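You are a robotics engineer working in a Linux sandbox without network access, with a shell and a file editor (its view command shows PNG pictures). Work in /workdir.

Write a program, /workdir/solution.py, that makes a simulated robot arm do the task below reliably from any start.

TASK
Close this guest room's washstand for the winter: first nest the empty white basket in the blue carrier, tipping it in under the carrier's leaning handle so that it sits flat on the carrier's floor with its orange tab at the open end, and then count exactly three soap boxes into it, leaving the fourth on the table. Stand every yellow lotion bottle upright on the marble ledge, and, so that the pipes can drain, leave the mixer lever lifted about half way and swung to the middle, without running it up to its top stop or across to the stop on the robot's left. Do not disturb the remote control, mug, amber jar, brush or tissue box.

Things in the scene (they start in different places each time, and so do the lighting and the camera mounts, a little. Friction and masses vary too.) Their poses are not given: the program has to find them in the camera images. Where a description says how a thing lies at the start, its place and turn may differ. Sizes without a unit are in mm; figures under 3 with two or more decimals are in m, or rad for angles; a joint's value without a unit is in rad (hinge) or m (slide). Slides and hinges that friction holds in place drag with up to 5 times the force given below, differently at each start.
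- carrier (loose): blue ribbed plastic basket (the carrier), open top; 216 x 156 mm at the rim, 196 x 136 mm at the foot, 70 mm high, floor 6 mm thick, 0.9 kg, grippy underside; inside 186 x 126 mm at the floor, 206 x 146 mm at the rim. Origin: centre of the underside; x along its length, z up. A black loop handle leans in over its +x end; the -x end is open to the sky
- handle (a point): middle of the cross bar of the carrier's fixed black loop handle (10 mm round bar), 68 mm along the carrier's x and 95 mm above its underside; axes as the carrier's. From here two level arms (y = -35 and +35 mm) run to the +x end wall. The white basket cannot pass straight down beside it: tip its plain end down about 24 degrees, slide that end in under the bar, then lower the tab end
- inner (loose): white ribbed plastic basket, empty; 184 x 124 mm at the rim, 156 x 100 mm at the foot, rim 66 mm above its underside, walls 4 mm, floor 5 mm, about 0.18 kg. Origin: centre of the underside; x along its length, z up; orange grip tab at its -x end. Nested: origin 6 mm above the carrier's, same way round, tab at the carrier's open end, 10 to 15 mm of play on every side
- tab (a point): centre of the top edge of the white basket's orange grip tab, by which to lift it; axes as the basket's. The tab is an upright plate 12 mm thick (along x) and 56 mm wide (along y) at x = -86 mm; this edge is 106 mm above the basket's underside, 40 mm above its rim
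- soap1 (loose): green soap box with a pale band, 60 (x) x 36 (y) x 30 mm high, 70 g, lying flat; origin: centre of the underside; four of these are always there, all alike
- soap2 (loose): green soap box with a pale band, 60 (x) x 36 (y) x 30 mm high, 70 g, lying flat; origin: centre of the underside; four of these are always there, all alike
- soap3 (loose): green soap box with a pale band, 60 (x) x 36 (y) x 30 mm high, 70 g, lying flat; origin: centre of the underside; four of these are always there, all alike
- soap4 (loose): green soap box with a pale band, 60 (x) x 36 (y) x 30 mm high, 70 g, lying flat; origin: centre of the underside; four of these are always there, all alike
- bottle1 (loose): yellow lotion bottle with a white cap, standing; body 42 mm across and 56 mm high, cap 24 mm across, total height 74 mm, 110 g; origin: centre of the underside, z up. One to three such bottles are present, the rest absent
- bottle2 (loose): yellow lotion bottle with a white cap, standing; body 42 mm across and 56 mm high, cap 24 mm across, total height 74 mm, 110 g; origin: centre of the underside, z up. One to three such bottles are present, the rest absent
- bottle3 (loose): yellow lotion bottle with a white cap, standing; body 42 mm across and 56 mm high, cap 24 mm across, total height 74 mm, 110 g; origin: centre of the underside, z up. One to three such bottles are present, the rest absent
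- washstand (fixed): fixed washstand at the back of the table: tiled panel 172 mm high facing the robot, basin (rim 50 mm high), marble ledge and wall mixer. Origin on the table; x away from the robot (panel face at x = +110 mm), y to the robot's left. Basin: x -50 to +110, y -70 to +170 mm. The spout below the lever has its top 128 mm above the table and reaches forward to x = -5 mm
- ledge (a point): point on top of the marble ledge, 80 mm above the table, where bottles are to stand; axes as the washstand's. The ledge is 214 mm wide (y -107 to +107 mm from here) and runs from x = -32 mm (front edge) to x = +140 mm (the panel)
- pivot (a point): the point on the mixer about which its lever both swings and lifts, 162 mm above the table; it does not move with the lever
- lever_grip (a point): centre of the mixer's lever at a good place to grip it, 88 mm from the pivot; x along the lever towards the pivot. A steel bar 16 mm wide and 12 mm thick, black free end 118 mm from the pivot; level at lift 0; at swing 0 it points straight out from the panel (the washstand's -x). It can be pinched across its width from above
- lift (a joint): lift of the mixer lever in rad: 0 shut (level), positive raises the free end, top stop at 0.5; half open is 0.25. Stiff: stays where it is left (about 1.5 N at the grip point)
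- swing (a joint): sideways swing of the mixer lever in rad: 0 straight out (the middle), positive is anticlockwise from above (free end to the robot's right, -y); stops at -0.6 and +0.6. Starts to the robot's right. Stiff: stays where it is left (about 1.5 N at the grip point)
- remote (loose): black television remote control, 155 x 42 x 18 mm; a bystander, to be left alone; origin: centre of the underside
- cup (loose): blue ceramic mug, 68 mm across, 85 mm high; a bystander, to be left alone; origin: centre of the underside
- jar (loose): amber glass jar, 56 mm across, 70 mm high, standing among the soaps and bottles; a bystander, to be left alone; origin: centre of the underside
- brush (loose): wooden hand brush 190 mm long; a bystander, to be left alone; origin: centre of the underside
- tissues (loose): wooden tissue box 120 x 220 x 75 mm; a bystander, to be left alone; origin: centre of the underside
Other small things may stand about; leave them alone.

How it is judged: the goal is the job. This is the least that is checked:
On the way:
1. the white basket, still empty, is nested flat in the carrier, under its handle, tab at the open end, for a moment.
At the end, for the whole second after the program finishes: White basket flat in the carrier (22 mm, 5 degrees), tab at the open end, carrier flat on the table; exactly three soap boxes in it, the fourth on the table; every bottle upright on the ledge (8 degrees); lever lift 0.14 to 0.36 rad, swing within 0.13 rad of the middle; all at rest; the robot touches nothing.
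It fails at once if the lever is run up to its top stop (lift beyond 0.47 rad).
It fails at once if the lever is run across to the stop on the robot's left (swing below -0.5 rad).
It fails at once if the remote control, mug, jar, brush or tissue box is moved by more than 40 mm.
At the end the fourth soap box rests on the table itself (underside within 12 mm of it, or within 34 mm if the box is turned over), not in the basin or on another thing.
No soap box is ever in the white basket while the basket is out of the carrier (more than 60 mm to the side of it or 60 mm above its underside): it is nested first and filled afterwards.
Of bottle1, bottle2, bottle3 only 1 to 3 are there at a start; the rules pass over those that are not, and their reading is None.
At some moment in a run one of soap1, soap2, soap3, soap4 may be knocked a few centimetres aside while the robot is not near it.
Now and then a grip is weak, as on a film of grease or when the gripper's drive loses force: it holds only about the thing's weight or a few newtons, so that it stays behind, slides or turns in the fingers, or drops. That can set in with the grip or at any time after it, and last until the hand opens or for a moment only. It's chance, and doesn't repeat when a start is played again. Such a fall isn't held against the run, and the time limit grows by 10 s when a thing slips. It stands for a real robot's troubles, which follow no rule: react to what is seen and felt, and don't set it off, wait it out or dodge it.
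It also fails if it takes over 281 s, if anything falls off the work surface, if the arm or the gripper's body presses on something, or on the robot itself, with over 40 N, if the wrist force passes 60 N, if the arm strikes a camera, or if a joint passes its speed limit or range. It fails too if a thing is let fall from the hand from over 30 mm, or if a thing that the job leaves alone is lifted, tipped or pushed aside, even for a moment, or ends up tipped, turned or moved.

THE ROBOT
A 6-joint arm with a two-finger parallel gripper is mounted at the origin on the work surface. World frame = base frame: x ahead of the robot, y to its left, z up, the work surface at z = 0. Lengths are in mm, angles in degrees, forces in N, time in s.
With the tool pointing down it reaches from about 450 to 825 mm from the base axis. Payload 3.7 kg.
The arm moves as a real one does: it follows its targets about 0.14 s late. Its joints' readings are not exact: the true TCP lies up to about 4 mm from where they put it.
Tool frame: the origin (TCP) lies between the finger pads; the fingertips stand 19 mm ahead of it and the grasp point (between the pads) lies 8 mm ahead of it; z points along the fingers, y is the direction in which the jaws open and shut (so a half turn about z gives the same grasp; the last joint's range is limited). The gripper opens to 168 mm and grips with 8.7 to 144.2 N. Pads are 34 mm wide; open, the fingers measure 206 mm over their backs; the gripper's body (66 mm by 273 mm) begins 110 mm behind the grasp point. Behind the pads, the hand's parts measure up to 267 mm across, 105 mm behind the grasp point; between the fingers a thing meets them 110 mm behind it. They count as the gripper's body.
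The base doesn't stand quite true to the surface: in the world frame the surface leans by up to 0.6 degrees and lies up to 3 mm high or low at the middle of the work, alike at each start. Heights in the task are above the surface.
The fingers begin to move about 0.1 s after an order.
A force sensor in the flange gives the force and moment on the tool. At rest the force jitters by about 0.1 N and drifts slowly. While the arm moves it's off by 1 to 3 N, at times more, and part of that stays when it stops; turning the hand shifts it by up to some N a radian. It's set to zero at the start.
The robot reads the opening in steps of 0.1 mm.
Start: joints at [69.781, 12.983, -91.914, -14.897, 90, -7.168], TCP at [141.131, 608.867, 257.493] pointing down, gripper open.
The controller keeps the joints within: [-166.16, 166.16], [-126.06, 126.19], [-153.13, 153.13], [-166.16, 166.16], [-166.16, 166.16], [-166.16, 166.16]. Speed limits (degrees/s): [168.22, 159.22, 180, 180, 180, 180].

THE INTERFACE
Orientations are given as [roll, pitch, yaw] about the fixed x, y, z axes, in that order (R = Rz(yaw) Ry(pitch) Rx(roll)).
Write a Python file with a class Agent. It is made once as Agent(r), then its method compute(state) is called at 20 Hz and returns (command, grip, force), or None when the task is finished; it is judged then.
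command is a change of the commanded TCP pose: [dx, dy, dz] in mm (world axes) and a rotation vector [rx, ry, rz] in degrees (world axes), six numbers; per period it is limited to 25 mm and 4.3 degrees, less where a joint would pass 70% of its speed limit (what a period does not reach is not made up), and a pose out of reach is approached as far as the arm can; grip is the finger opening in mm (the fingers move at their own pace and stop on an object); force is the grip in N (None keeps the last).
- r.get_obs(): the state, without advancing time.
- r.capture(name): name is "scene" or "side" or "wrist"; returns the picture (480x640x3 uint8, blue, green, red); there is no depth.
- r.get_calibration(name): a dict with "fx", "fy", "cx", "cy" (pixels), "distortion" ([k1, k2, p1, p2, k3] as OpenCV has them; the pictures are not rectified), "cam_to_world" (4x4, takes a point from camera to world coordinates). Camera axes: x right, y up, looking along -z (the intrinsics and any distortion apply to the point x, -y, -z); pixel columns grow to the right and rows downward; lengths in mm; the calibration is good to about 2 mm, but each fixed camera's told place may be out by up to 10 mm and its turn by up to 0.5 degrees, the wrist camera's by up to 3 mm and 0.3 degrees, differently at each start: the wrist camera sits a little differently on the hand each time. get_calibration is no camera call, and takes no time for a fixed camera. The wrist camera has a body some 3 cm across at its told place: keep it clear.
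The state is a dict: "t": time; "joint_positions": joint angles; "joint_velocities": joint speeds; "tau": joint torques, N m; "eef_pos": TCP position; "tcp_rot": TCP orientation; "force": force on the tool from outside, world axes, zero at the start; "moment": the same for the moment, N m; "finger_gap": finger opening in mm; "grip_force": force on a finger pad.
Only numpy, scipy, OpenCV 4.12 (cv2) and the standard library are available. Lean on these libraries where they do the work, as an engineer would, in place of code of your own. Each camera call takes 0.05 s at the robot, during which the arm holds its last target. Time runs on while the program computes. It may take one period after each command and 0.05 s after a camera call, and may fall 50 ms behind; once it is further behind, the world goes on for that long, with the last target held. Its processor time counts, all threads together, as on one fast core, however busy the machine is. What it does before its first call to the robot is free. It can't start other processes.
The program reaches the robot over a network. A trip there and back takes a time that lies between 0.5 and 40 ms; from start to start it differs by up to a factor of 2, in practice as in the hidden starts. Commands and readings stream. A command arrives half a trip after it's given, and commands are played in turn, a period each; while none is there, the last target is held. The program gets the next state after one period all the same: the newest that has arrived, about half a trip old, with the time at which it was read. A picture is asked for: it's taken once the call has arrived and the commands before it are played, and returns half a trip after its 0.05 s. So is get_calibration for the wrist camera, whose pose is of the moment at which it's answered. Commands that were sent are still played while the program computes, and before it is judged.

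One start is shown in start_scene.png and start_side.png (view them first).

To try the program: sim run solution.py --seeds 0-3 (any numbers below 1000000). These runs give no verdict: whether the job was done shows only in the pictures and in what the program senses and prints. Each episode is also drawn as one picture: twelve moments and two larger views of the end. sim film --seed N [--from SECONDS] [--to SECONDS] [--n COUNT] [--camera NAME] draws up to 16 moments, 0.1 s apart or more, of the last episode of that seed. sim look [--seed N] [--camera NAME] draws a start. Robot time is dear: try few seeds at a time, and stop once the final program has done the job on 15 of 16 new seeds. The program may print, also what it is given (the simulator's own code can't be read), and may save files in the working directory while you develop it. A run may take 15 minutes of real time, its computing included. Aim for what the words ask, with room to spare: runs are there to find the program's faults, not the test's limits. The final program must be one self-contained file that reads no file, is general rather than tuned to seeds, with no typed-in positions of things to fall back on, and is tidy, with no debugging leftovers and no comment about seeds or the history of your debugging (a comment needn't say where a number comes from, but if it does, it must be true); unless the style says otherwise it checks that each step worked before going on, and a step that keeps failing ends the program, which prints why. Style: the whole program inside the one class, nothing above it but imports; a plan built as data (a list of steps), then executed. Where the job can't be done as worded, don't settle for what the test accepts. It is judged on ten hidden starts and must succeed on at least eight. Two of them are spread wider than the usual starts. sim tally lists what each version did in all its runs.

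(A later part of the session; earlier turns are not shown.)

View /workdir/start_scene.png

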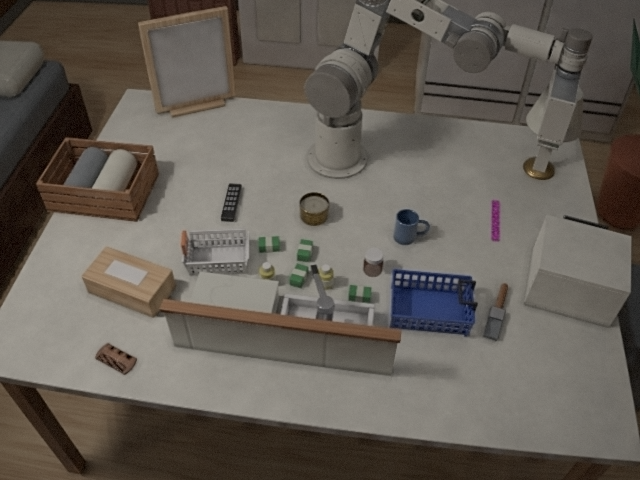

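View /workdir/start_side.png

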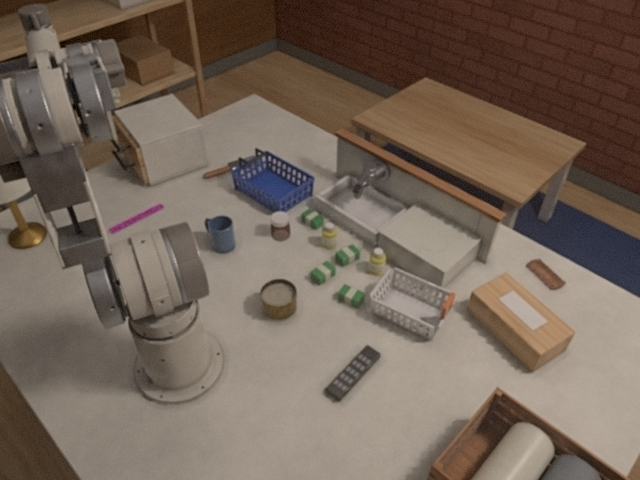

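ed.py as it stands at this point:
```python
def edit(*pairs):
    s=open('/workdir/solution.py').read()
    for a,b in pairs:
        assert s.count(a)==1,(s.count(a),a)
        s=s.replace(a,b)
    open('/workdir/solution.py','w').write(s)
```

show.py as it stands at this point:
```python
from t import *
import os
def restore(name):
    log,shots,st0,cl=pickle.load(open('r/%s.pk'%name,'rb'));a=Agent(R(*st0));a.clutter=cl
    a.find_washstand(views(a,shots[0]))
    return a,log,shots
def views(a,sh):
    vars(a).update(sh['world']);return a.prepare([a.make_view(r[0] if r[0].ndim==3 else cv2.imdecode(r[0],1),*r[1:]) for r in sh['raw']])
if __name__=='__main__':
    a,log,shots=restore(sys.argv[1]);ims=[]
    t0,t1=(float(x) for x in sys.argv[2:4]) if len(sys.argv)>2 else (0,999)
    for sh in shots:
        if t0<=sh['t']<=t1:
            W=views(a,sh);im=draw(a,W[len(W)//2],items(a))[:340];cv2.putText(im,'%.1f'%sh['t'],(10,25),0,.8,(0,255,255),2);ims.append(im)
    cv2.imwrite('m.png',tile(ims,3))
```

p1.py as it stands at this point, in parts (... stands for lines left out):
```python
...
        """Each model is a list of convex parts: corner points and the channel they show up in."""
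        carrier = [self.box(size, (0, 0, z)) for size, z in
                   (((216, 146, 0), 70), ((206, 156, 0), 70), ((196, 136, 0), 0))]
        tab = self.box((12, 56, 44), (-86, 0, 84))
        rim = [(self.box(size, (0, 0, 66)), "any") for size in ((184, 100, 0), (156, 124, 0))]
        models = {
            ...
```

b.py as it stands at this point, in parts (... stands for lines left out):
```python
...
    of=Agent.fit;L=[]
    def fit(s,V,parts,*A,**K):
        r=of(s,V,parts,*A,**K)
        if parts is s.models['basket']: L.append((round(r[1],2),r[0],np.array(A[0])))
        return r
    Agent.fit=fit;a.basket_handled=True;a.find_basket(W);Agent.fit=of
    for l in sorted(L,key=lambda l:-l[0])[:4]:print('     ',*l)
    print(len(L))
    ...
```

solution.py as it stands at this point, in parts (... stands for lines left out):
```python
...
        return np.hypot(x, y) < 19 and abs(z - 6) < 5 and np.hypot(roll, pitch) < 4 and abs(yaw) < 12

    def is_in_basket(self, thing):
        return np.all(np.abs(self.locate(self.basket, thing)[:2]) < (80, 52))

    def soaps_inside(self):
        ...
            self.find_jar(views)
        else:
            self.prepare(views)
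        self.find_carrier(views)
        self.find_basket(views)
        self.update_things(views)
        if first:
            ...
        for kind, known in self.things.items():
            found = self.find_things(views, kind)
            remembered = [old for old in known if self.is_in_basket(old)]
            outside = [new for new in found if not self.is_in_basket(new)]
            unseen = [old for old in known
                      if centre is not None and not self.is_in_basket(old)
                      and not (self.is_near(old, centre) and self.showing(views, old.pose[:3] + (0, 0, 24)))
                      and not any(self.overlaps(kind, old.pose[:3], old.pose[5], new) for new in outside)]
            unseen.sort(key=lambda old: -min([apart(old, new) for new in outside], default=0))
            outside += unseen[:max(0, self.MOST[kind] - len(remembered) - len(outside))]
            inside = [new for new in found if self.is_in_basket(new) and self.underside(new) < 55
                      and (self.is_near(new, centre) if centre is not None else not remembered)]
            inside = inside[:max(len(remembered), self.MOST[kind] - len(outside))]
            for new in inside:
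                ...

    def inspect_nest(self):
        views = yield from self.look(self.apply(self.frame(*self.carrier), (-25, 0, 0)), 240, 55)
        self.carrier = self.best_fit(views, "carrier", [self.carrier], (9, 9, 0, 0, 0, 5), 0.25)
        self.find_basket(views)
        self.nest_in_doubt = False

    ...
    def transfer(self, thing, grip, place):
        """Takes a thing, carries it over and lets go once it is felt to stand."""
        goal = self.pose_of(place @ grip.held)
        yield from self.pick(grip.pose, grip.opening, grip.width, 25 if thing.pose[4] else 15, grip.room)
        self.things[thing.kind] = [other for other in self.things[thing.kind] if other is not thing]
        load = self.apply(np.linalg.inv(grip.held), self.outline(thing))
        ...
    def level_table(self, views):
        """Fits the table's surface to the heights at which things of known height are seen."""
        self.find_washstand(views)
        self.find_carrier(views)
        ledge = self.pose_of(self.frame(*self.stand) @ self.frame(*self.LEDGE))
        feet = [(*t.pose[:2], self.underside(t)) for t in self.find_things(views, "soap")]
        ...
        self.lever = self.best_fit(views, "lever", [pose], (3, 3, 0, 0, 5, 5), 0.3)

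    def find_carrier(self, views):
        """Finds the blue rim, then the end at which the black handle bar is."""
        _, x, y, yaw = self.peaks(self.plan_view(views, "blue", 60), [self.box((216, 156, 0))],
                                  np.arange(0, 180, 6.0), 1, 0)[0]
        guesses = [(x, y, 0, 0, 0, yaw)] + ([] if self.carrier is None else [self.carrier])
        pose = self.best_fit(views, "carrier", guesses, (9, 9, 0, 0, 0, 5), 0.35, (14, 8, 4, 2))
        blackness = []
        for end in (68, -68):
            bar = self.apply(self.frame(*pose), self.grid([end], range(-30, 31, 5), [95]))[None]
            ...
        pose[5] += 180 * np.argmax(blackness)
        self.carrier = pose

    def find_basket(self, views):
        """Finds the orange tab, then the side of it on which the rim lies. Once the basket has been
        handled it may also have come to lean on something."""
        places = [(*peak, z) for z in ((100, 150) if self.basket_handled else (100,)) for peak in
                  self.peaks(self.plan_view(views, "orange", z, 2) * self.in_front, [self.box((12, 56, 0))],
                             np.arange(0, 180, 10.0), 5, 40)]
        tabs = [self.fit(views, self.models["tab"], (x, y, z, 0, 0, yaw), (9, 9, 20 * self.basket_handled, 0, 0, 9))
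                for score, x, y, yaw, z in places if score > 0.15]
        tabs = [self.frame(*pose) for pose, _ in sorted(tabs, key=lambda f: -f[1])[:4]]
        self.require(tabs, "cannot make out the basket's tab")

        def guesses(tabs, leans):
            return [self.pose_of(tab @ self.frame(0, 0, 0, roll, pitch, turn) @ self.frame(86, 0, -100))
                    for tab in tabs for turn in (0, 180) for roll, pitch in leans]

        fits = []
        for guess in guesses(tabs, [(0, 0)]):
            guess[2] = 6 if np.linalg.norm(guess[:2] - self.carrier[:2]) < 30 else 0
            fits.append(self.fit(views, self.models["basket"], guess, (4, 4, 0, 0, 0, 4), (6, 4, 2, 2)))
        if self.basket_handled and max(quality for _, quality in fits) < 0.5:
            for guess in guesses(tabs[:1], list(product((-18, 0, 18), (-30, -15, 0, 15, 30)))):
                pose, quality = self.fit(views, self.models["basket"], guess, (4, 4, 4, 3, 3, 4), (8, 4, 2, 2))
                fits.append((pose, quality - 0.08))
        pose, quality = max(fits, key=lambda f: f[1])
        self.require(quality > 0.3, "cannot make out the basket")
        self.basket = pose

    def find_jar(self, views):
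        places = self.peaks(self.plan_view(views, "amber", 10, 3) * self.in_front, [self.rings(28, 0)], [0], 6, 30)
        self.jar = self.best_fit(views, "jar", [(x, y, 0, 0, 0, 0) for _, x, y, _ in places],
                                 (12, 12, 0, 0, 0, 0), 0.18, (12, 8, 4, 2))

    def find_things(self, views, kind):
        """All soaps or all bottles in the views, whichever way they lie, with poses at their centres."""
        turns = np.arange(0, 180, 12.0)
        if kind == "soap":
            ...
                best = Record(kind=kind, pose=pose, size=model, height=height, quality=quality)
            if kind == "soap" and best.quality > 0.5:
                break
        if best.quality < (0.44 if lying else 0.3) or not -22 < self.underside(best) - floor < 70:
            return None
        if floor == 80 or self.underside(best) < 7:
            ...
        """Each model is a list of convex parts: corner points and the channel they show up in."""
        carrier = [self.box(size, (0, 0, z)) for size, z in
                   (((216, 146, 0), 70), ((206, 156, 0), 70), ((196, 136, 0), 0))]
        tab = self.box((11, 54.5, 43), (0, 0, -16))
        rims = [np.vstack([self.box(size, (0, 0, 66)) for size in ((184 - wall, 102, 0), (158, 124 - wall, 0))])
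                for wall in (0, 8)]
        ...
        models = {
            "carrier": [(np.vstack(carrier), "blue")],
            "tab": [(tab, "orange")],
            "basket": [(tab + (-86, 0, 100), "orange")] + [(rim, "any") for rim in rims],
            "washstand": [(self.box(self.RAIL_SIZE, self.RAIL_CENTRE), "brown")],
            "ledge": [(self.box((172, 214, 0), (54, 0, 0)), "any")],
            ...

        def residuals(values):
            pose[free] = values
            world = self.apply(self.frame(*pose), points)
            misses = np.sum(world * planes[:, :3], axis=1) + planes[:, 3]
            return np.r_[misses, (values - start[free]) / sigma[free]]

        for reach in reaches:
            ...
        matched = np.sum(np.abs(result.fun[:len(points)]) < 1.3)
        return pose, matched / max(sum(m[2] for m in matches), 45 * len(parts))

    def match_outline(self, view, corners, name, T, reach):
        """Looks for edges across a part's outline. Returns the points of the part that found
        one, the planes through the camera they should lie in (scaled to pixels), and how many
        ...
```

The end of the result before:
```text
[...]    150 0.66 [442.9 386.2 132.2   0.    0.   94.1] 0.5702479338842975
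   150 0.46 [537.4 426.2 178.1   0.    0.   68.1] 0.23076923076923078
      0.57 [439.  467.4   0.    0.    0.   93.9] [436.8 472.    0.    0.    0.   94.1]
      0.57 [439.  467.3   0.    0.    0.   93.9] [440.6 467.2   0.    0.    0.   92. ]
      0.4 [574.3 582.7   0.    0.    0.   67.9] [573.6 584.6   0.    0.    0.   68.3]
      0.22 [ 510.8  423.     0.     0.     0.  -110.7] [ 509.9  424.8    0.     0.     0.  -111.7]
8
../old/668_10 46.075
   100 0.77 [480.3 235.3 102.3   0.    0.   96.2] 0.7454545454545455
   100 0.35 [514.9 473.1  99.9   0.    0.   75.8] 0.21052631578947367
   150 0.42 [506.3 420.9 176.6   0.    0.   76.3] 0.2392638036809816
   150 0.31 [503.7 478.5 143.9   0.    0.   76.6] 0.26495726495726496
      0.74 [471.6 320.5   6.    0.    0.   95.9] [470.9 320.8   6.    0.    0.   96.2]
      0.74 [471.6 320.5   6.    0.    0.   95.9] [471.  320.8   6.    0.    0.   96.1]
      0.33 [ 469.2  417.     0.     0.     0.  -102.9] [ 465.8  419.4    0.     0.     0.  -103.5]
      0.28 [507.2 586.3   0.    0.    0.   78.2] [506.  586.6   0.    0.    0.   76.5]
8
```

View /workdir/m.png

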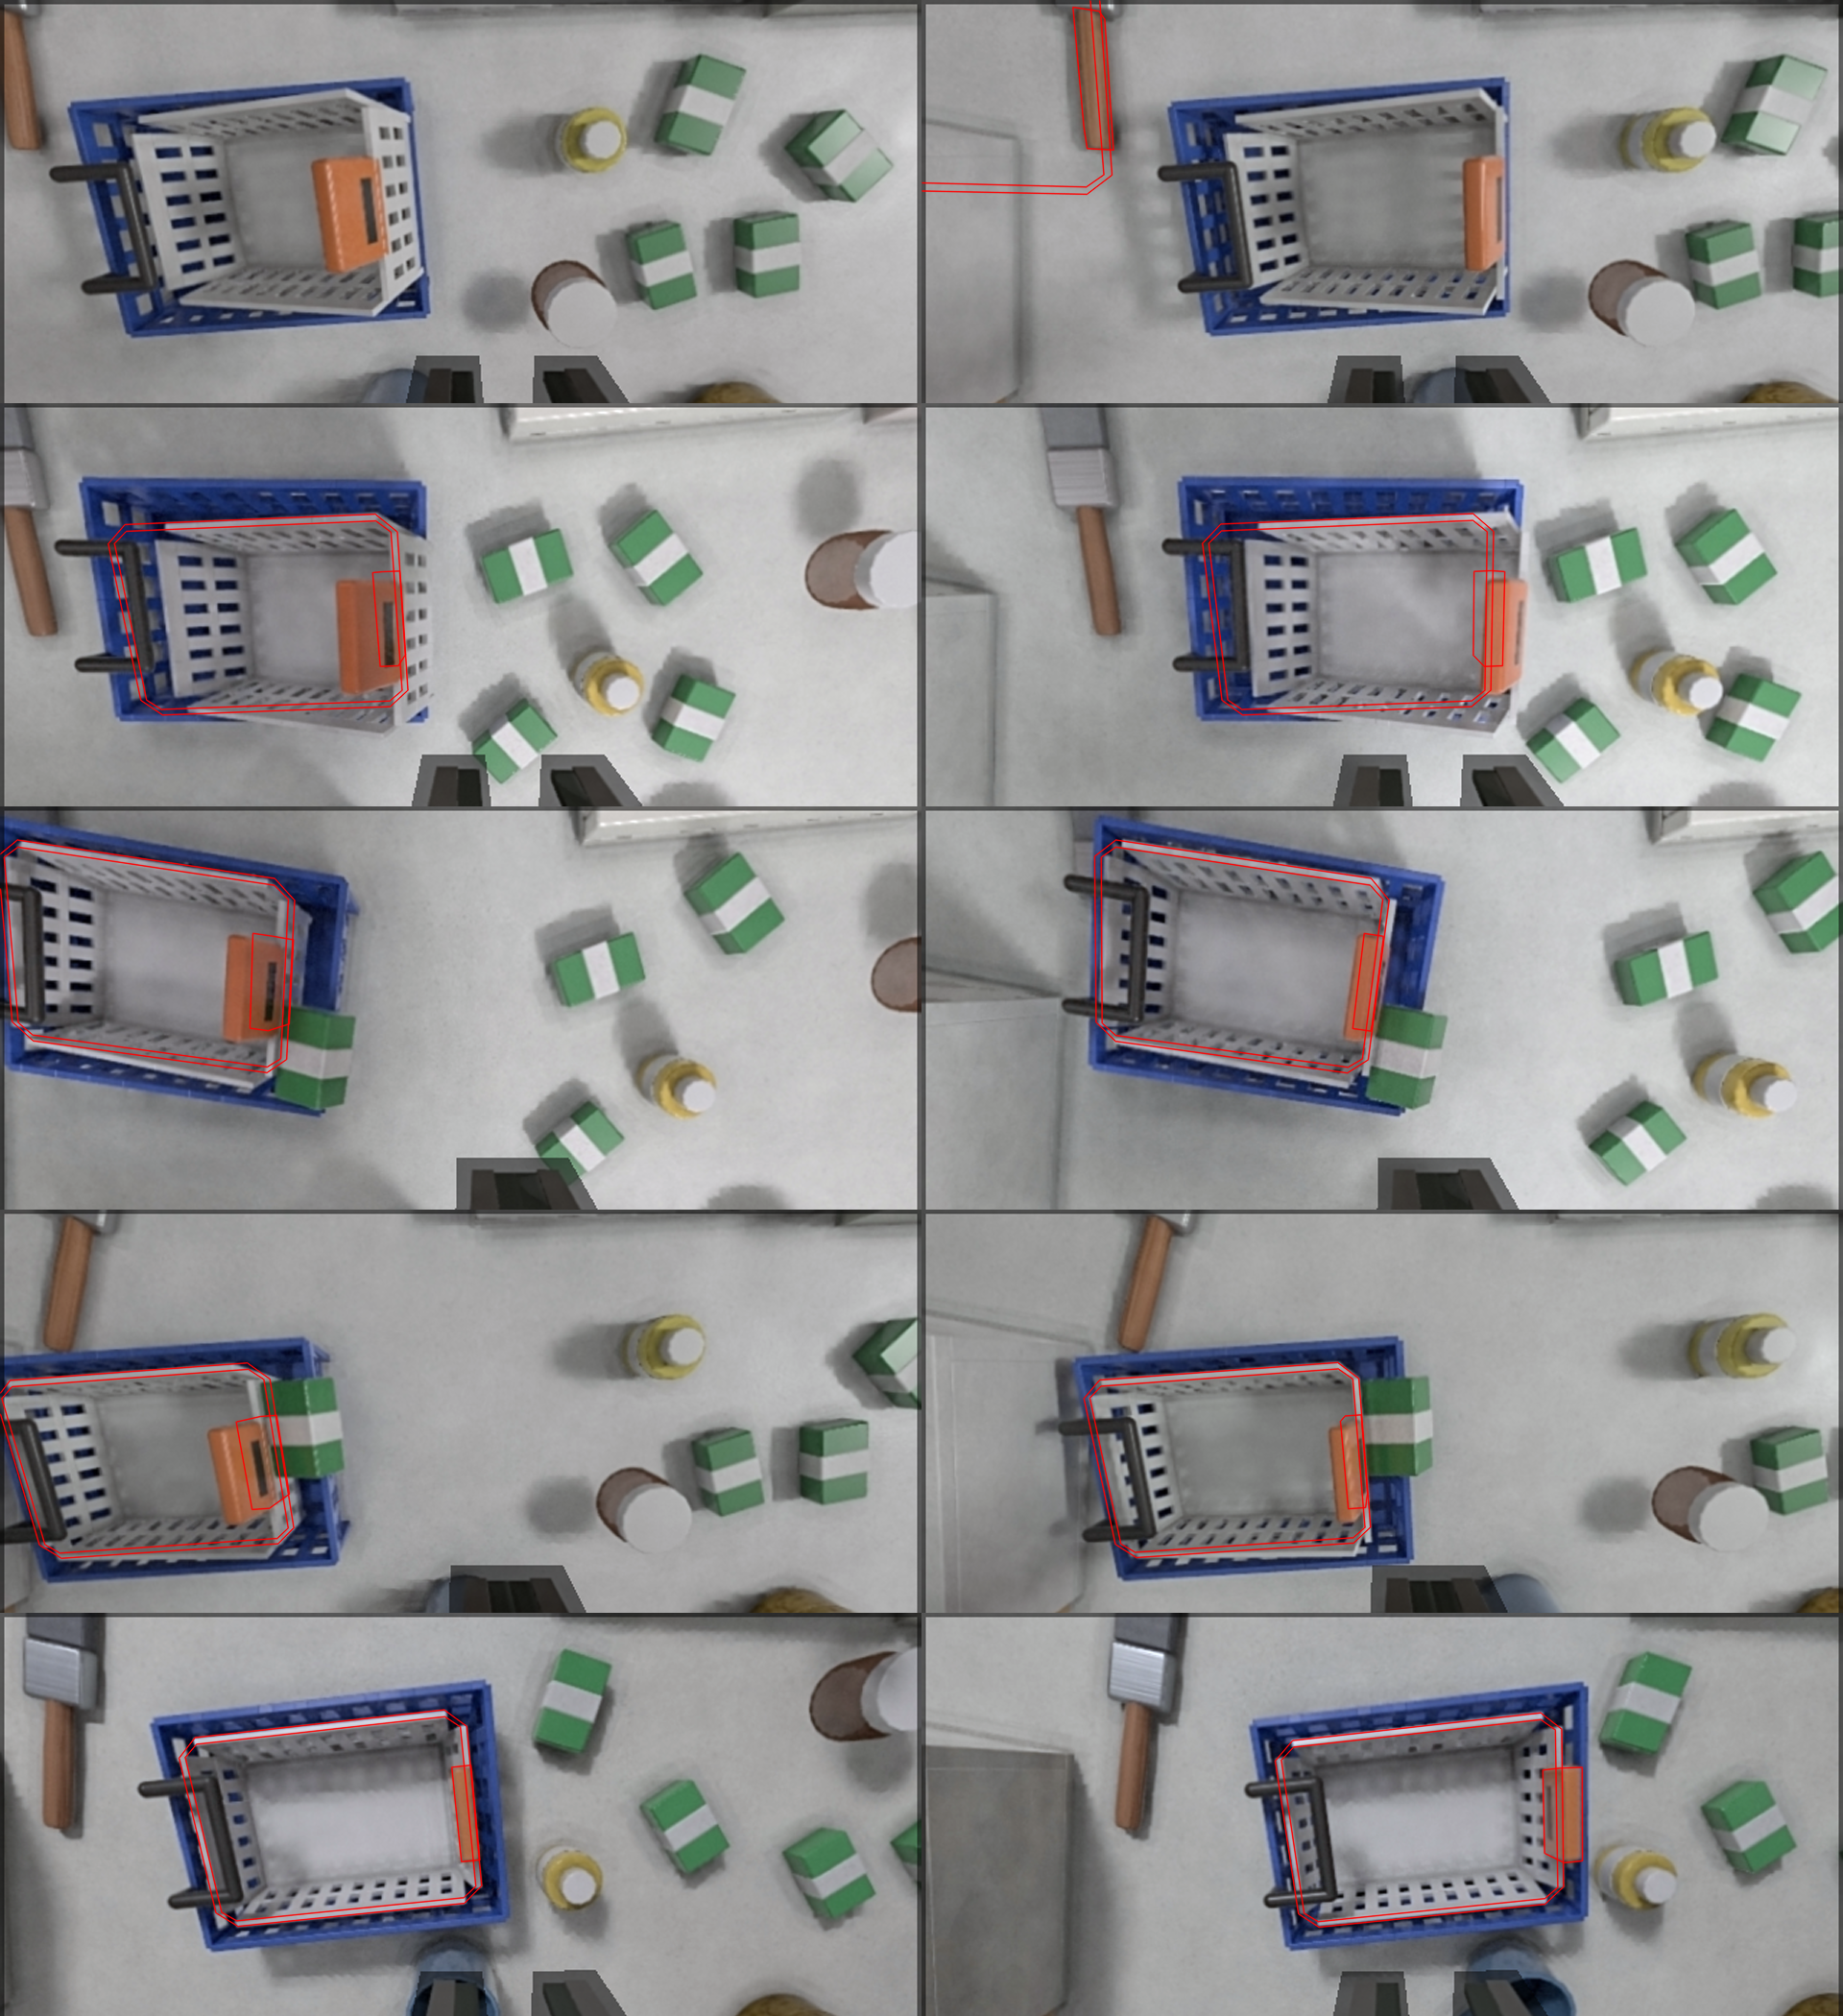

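```bash
cd /workdir; python3 - <<'E'
from ed import edit
s=open('solution.py').read()
def sec(a,b): return s[s.index(a):s.index(b)]
edit(
(sec("    def find_basket(","    def find_jar("),
'''    def find_basket(self, views):
        """Finds the orange tab, then the side of it on which the rim lies. Once the basket has been
        handled it may also have come to lean on something."""
        places = [(*peak, z) for z in ((100, 150) if self.basket_handled else (100,)) for peak in
                  self.peaks(self.plan_view(views, "orange", z, 2) * self.in_front, [self.box((12, 56, 0))],
                             np.arange(0, 180, 10.0), 5, 40)]
        tabs = [self.fit(views, self.models["tab"], (x, y, z - 16, 0, 0, yaw), (9, 9, 20 * self.basket_handled, 0, 0, 9))
                for score, x, y, yaw, z in places if score > 0.15 and self.showing(views, (x, y, z))]
        tabs = [pose for pose, _ in sorted(tabs, key=lambda f: -f[1])[:4]]
        self.require(tabs, "cannot make out the basket's tab")

        def baskets(tab):
            return [self.pose_of(self.frame(*tab) @ self.frame(yaw=turn) @ self.frame(86, 0, -84)) for turn in (0, 180)]

        def fitted(guess, sigma):
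            pose, quality = self.fit(views, self.models["basket"], guess, sigma, (6, 4, 2, 2))
            return pose, np.sqrt(quality * self.agreement(views, self.models["basket"][0], pose))

        fits = []
        for guess in [basket for tab in tabs for basket in baskets(tab)]:
            guess[2] = 6 if np.linalg.norm(guess[:2] - self.carrier[:2]) < 30 else 0
            fits.append(fitted(guess, (4, 4, 0, 0, 0, 4)))
        if self.basket_handled and max(quality for _, quality in fits) < 0.55:
            leaning = [self.fit(views, self.models["tab"], tab + (0, 0, 0, roll, pitch, 0), (6, 6, 9, 6, 6, 6))
                       for tab in tabs[:2] for roll in (-18, 0, 18) for pitch in (-32, -12, 12, 32)]
            for tab, _ in sorted(leaning, key=lambda f: -f[1])[:5]:
                for guess in baskets(tab):
                    pose, quality = fitted(guess, (5, 5, 5, 4, 4, 4))
                    fits.append((pose, quality - 0.1))
        pose, quality = max(fits, key=lambda f: f[1])
        self.require(quality > 0.33, "cannot make out the basket")
        self.basket = pose

'''),
("tab = self.box((11, 54.5, 43), (0, 0, -16))","tab = self.box((11, 54.5, 43))"),("(-86, 0, 100)","(-86, 0, 84)"),
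("    def match_outline(",'''    def agreement(self, views, part, pose):
        """The share of one part's outline that has an edge on it at this pose."""
        T, hits, seen = self.frame(*pose), 0, 0
        for view in views:
            points, planes, count = self.match_outline(view, *part, T, 2)
            hits, seen = hits + np.sum(np.abs(self.misses(T, points, planes)) < 1.6), seen + count
        return hits / max(seen, 45)

    def misses(self, T, points, planes):
        return np.sum(self.apply(T, points) * planes[:, :3], axis=1) + planes[:, 3]

    def match_outline('''),
("""            world = self.apply(self.frame(*pose), points)
            misses = np.sum(world * planes[:, :3], axis=1) + planes[:, 3]
            return np.r_[misses, ""","            return np.r_[self.misses(self.frame(*pose), points, planes), "),
(sec("        _, x, y, yaw = self.peaks(self.plan_view(views, \"blue\"","        blackness = []"),
'''        sides = ([self.box((200, 12, 0), (0, y, 0)) for y in (-71, 71)]
                 + [self.box((12, 140, 0), (x, 0, 0)) for x in (-101, 101)])
        places = self.peaks(self.plan_view(views, "blue", 62), sides, np.arange(0, 180, 5.0), 3, 12)
        guesses = [(x, y, 0, 0, 0, yaw) for _, x, y, yaw in places]
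        pose = self.best_fit(views, "carrier", guesses, (9, 9, 0, 0, 0, 5), 0.35, (14, 8, 4, 2))
        if self.carrier is not None:
            self.carrier = np.r_[pose[:5], self.carrier[5] + self.wrap(pose[5] - self.carrier[5], 180)]
            return
'''),
("""        self.carrier = self.best_fit(views, "carrier", [self.carrier], (9, 9, 0, 0, 0, 5), 0.25)
""","        self.find_carrier(views)\n"),
('''        """Finds the blue rim, then the end at which the black handle bar is."""
''','''        """Finds the blue rim and, the first time, the end at which the black handle bar is."""
        if self.carrier is not None:
            pose, quality = self.fit(views, self.models["carrier"], self.carrier, (9, 9, 0, 0, 0, 5))
            if quality > 0.55:
                self.carrier = pose
                return
'''),
("25 if thing.pose[4] else 15","18 if thing.pose[4] else 15"),
("        return np.all(np.abs(self.locate(self.basket, thing)[:2]) < (80, 52))","        return np.all(np.abs(self.locate(self.basket, thing)[:2]) < (80, 52)) and self.underside(thing) < 62"),
(" and self.underside(new) < 55\n","\n"),
("outside = [new for new in found if not self.is_in_basket(new)]","outside = [new for new in found if not self.is_in_basket(new)\n                       and (new.quality > 0.55 or np.linalg.norm(new.pose[:2] - self.basket[:2]) > 120)]"),
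("not -22 < self.underside(best) - floor < 70","not -22 < self.underside(best) - floor < 110"),
)
E
sed -i 's/a.fit(W,a.models\[.tab.\],(x,y,z,/a.fit(W,a.models["tab"],(x,y,z-16,/; s/a.find_basket(W);Agent.fit=of/a.find_carrier(W);t=time.time();a.find_basket(W);Agent.fit=of;print(time.time()-t,a.relative(a.carrier,a.basket),[t.pose for t in a.find_things(W,"soap")])/; s/L.append((round(r\[1\],2),/L.append((round((r[1]*s.agreement(V,parts[0],r[0]))**.5,2),/' b.py; python3 b.py
cat > c.py <<'E'
from show import *
import glob
for f in sorted(glob.glob('old/*.pk')):
    a,log,shots=restore('../'+f[:-3]);o=[]
    for i,sh in enumerate(shots):
        c=np.mean([r[1]['cam_to_world'][:2,3] for r in sh['raw']],0)
        w=sh['world']
        if len(sh['raw'])>2 or i==1 or np.linalg.norm(c-w['carrier'][:2])<60:
            W=views(a,sh);a.basket_handled=i>1;ref=a.carrier.copy()
            if i!=1:
                a.carrier=None;a.find_carrier(W)
                if np.abs(a.wrap(a.carrier-ref)).max()>3: print('carrier off',i,a.carrier,ref)
            try:
                a.find_basket(W);q=a.fit(W,a.models['basket'],a.basket,(1,1,0,0,0,1),(2,))[1]
                o.append((len(W),round((q*a.agreement(W,a.models['basket'][0],a.basket))**.5,2))+(() if i<2 or a.is_nested() else ('NOT',a.basket)))
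            except a.Failed as e:o.append(str(e))
    print(f,o)
E
python3 c.py
```

View /workdir/m.png

```text
654_71 30.6083
   100 0.54 [478.1 251.9 119.1   0.    0.   93.9] 0.475
   100 0.35 [538.3 473.1  89.1   0.    0.   86.8] 0.5420560747663551
   150 0.64 [478.  257.7 147.3   0.    0.   92.7] 0.5263157894736842
   150 0.41 [536.2 432.9 168.3   0.    0.   85.9] 0.4387755102040816
0.6875483989715576 [-32.2  -5.3  38.4  -0.8  23.4  -0.3] [array([420.9,  38.1,  15. ,   0. ,   0. ,  23.6])]
      0.84 [476.  301.5  38.4  -0.8  23.5  93.4] [476.2 305.5  39.   -0.8  21.7  93.1]
      0.84 [476.  301.7  38.4  -0.8  23.4  93.4] [476.6 305.9  39.1  -1.   21.6  93.1]
      0.84 [475.9 302.   38.3  -0.7  23.3  93.4] [473.4 306.3  39.4   0.6  21.3  93.6]
      0.84 [475.9 301.5  38.3  -0.7  23.5  93.4] [473.4 305.2  39.    0.7  21.8  93.5]
16
693_-28 31.2833
   100 0.45 [503.4 217.1 117.9   0.    0.   89.6] 0.475
   100 0.36 [543.4 432.   84.5   0.    0.   90.9] 0.16153846153846155
   150 0.62 [504.5 223.7 146.6   0.    0.   89.7] 0.6060606060606061
   150 0.48 [537.8 385.9 144.3   0.    0.   90.6] 0.16993464052287582
0.6607129573822021 [-40.6  11.1  39.7   2.   24.5   0.9] [array([423.3,  -7.2,  15. ,   0. ,   0. , 159.3]), array([545.2,  30.3,  15. ,   0. ,   0. ,  40.9]), array([538.1, 129.3,  15. ,   0. ,   0. , 109.5])]
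      0.85 [501.3 266.2  39.7   2.   24.5  90.4] [504.8 263.8  37.6  -0.   25.6  89.7]
      0.85 [501.3 266.2  39.7   2.   24.5  90.4] [504.8 264.   37.8  -0.   25.5  89.5]
      0.85 [501.3 266.2  39.6   2.1  24.5  90.4] [504.7 263.9  37.8   0.   25.6  89.5]
      0.85 [501.3 266.2  39.7   2.1  24.5  90.4] [504.7 264.   37.8   0.   25.5  89.6]
16
693_-28 48.2167
   100 0.66 [527.4 346.7 108.1   0.    0.   83.8] 0.45454545454545453
   100 0.19 [502.8 371.  103.5   0.    0.    5.9] 0.21551724137931033
   150 0.59 [528.6 350.7 115.8   0.    0.   79.9] 0.592
   150 0.07 [544.8 319.  131.7   0.    0.  -11.8] 0.1640625
0.6848130226135254 [-0.  -2.3 20.9  1.8  9.2  0.2] [array([538.6, 126.8,  15. ,   0. ,   0. , 108.6]), array([483.8, 323.7,  80.4,   0. ,   0. , 167.7])]
      0.85 [536.4 418.3  20.8   1.9   9.1  80.9] [534.8 418.9  18.6   2.5   9.2  81.3]
      0.85 [536.4 418.2  20.9   1.8   9.2  80.9] [541.2 417.4  18.1  -0.8   9.5  80. ]
      0.84 [536.3 418.5  20.9   2.    9.   80.9] [534.9 419.2  18.9   2.6   9.1  81.3]
      0.84 [536.4 418.6  20.9   1.9   9.   80.9] [535.2 418.6  18.5   2.3   9.4  81.2]
16
654_71 46.1583
   100 0.58 [443.5 381.2 110.4   0.    0.   92. ] 0.559322033898305
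   100 0.31 [555.3 473.7  86.8   0.    0.   67.9] 0.2116788321167883
   150 0.66 [442.9 386.2 116.2   0.    0.   94.1] 0.5702479338842975
   150 0.46 [537.4 426.2 162.1   0.    0.   68.1] 0.23076923076923078
0.6575608253479004 [ 0.1 -1.7 19.9 -0.5  9.7  0.2] [array([465.1, 355.9,  74. ,   0. ,   0. ,   6.4])]
      0.86 [440.1 453.3  19.9  -0.5   9.7  93.6] [440.6 454.6  18.3  -0.6   9.3  93. ]
      0.85 [440.  453.3  20.   -0.5   9.7  93.6] [440.9 454.8  18.4  -0.8   9.2  92.9]
      0.85 [440.1 453.4  19.9  -0.5   9.6  93.6] [440.8 454.7  18.4  -0.7   9.3  92.9]
      0.85 [440.  453.3  20.   -0.4   9.7  93.6] [440.6 455.   18.9  -0.7   9.1  93. ]
14
../old/668_10 46.075
   100 0.77 [480.3 235.3  86.3   0.    0.   96.2] 0.7454545454545455
   100 0.35 [514.9 473.1  83.9   0.    0.   75.8] 0.21052631578947367
   150 0.42 [506.3 420.9 160.6   0.    0.   76.3] 0.2392638036809816
   150 0.31 [503.7 478.5 127.9   0.    0.   76.6] 0.26495726495726496
0.23199105262756348 [ 2.1 -1.   6.   0.   0.  -0.1] [array([550.8, 159.3,  15. ,   0. ,   0. , 163.9]), array([465.5,  67.5,  15. ,   0. ,   0. ,  38. ])]
      0.68 [471.6 320.5   6.    0.    0.   95.9] [470.9 320.8   6.    0.    0.   96.2]
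      0.68 [471.6 320.5   6.    0.    0.   95.9] [471.  320.8   6.    0.    0.   96.1]
      0.45 [489.9 149.6   0.    0.    0.  -83.7] [489.6 149.8   0.    0.    0.  -83.8]
      0.45 [489.8 149.6   0.    0.    0.  -83.7] [489.4 149.8   0.    0.    0.  -83.9]
8
old/655_77.pk [(8, 0.64), (2, 0.8), (2, 0.78), (2, 0.79), (2, 0.77), (2, 0.81), (8, 0.67)]
old/663_92.pk [(8, 0.79), (2, 0.8), (2, 0.68), (2, 0.68), (2, 0.68), (2, 0.68), (8, 0.75)]
old/665_-49.pk [(9, 0.74), (2, 0.84), (2, 0.78), (2, 0.8), (2, 0.83), (2, 0.8), (9, 0.77), (9, 0.77), (2, 0.77), (9, 0.78)]
old/665_-50.pk [(9, 0.79), (2, 0.86), (2, 0.75), (2, 0.8), (2, 0.83), (2, 0.8), (9, 0.77)]
old/668_10.pk [(9, 0.76), (2, 0.8), (2, 0.68), (9, 0.61), (2, 0.66), (2, 0.72), (2, 0.78), (2, 0.85), (9, 0.59), (9, 0.57), (9, 0.59), (9, 0.59), (9, 0.58), (9, 0.58), (9, 0.59)]
old/669_-2.pk [(9, 0.72), (2, 0.82), (2, 0.66)]
old/669_-3.pk [(9, 0.72), (2, 0.82), (2, 0.63), (2, 0.68), (2, 0.72), (2, 0.81), (9, 0.7)]
old/669_-9.pk [(8, 0.65), (2, 0.8), (2, 0.79), (8, 0.68), (2, 0.79), (2, 0.79), (2, 0.87), (8, 0.73), (8, 0.73)]
old/669_11.pk [(8, 0.75), (2, 0.8), (2, 0.7), (2, 0.74), (2, 0.76), (2, 0.82), (8, 0.64)]
old/672_-4.pk [(8, 0.61)]
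old/673_-3.pk [(9, 0.61), (2, 0.76), (2, 0.66), (2, 0.73), (2, 0.74), (2, 0.72), (9, 0.72)]
Traceback (most recent call last):
  File "/workdir/c.py", line 11, in <module>
    a.carrier=None;a.find_carrier(W)
                   ~~~~~~~~~~~~~~^^^
  File "/workdir/solution.py", line 830, in find_carrier
    pose = self.best_fit(views, "carrier", guesses, (9, 9, 0, 0, 0, 5), 0.35, (14, 8, 4, 2))
  File "/workdir/solution.py", line 970, in best_fit
    self.require(quality > least, f"cannot make out the {model}")
    ~~~~~~~~~~~~^^^^^^^^^^^^^^^^^^^^^^^^^^^^^^^^^^^^^^^^^^^^^^^^^
  File "/workdir/solution.py", line 106, in require
    raise self.Failed(reason)
solution.Agent.Failed: cannot make out the carrier
```

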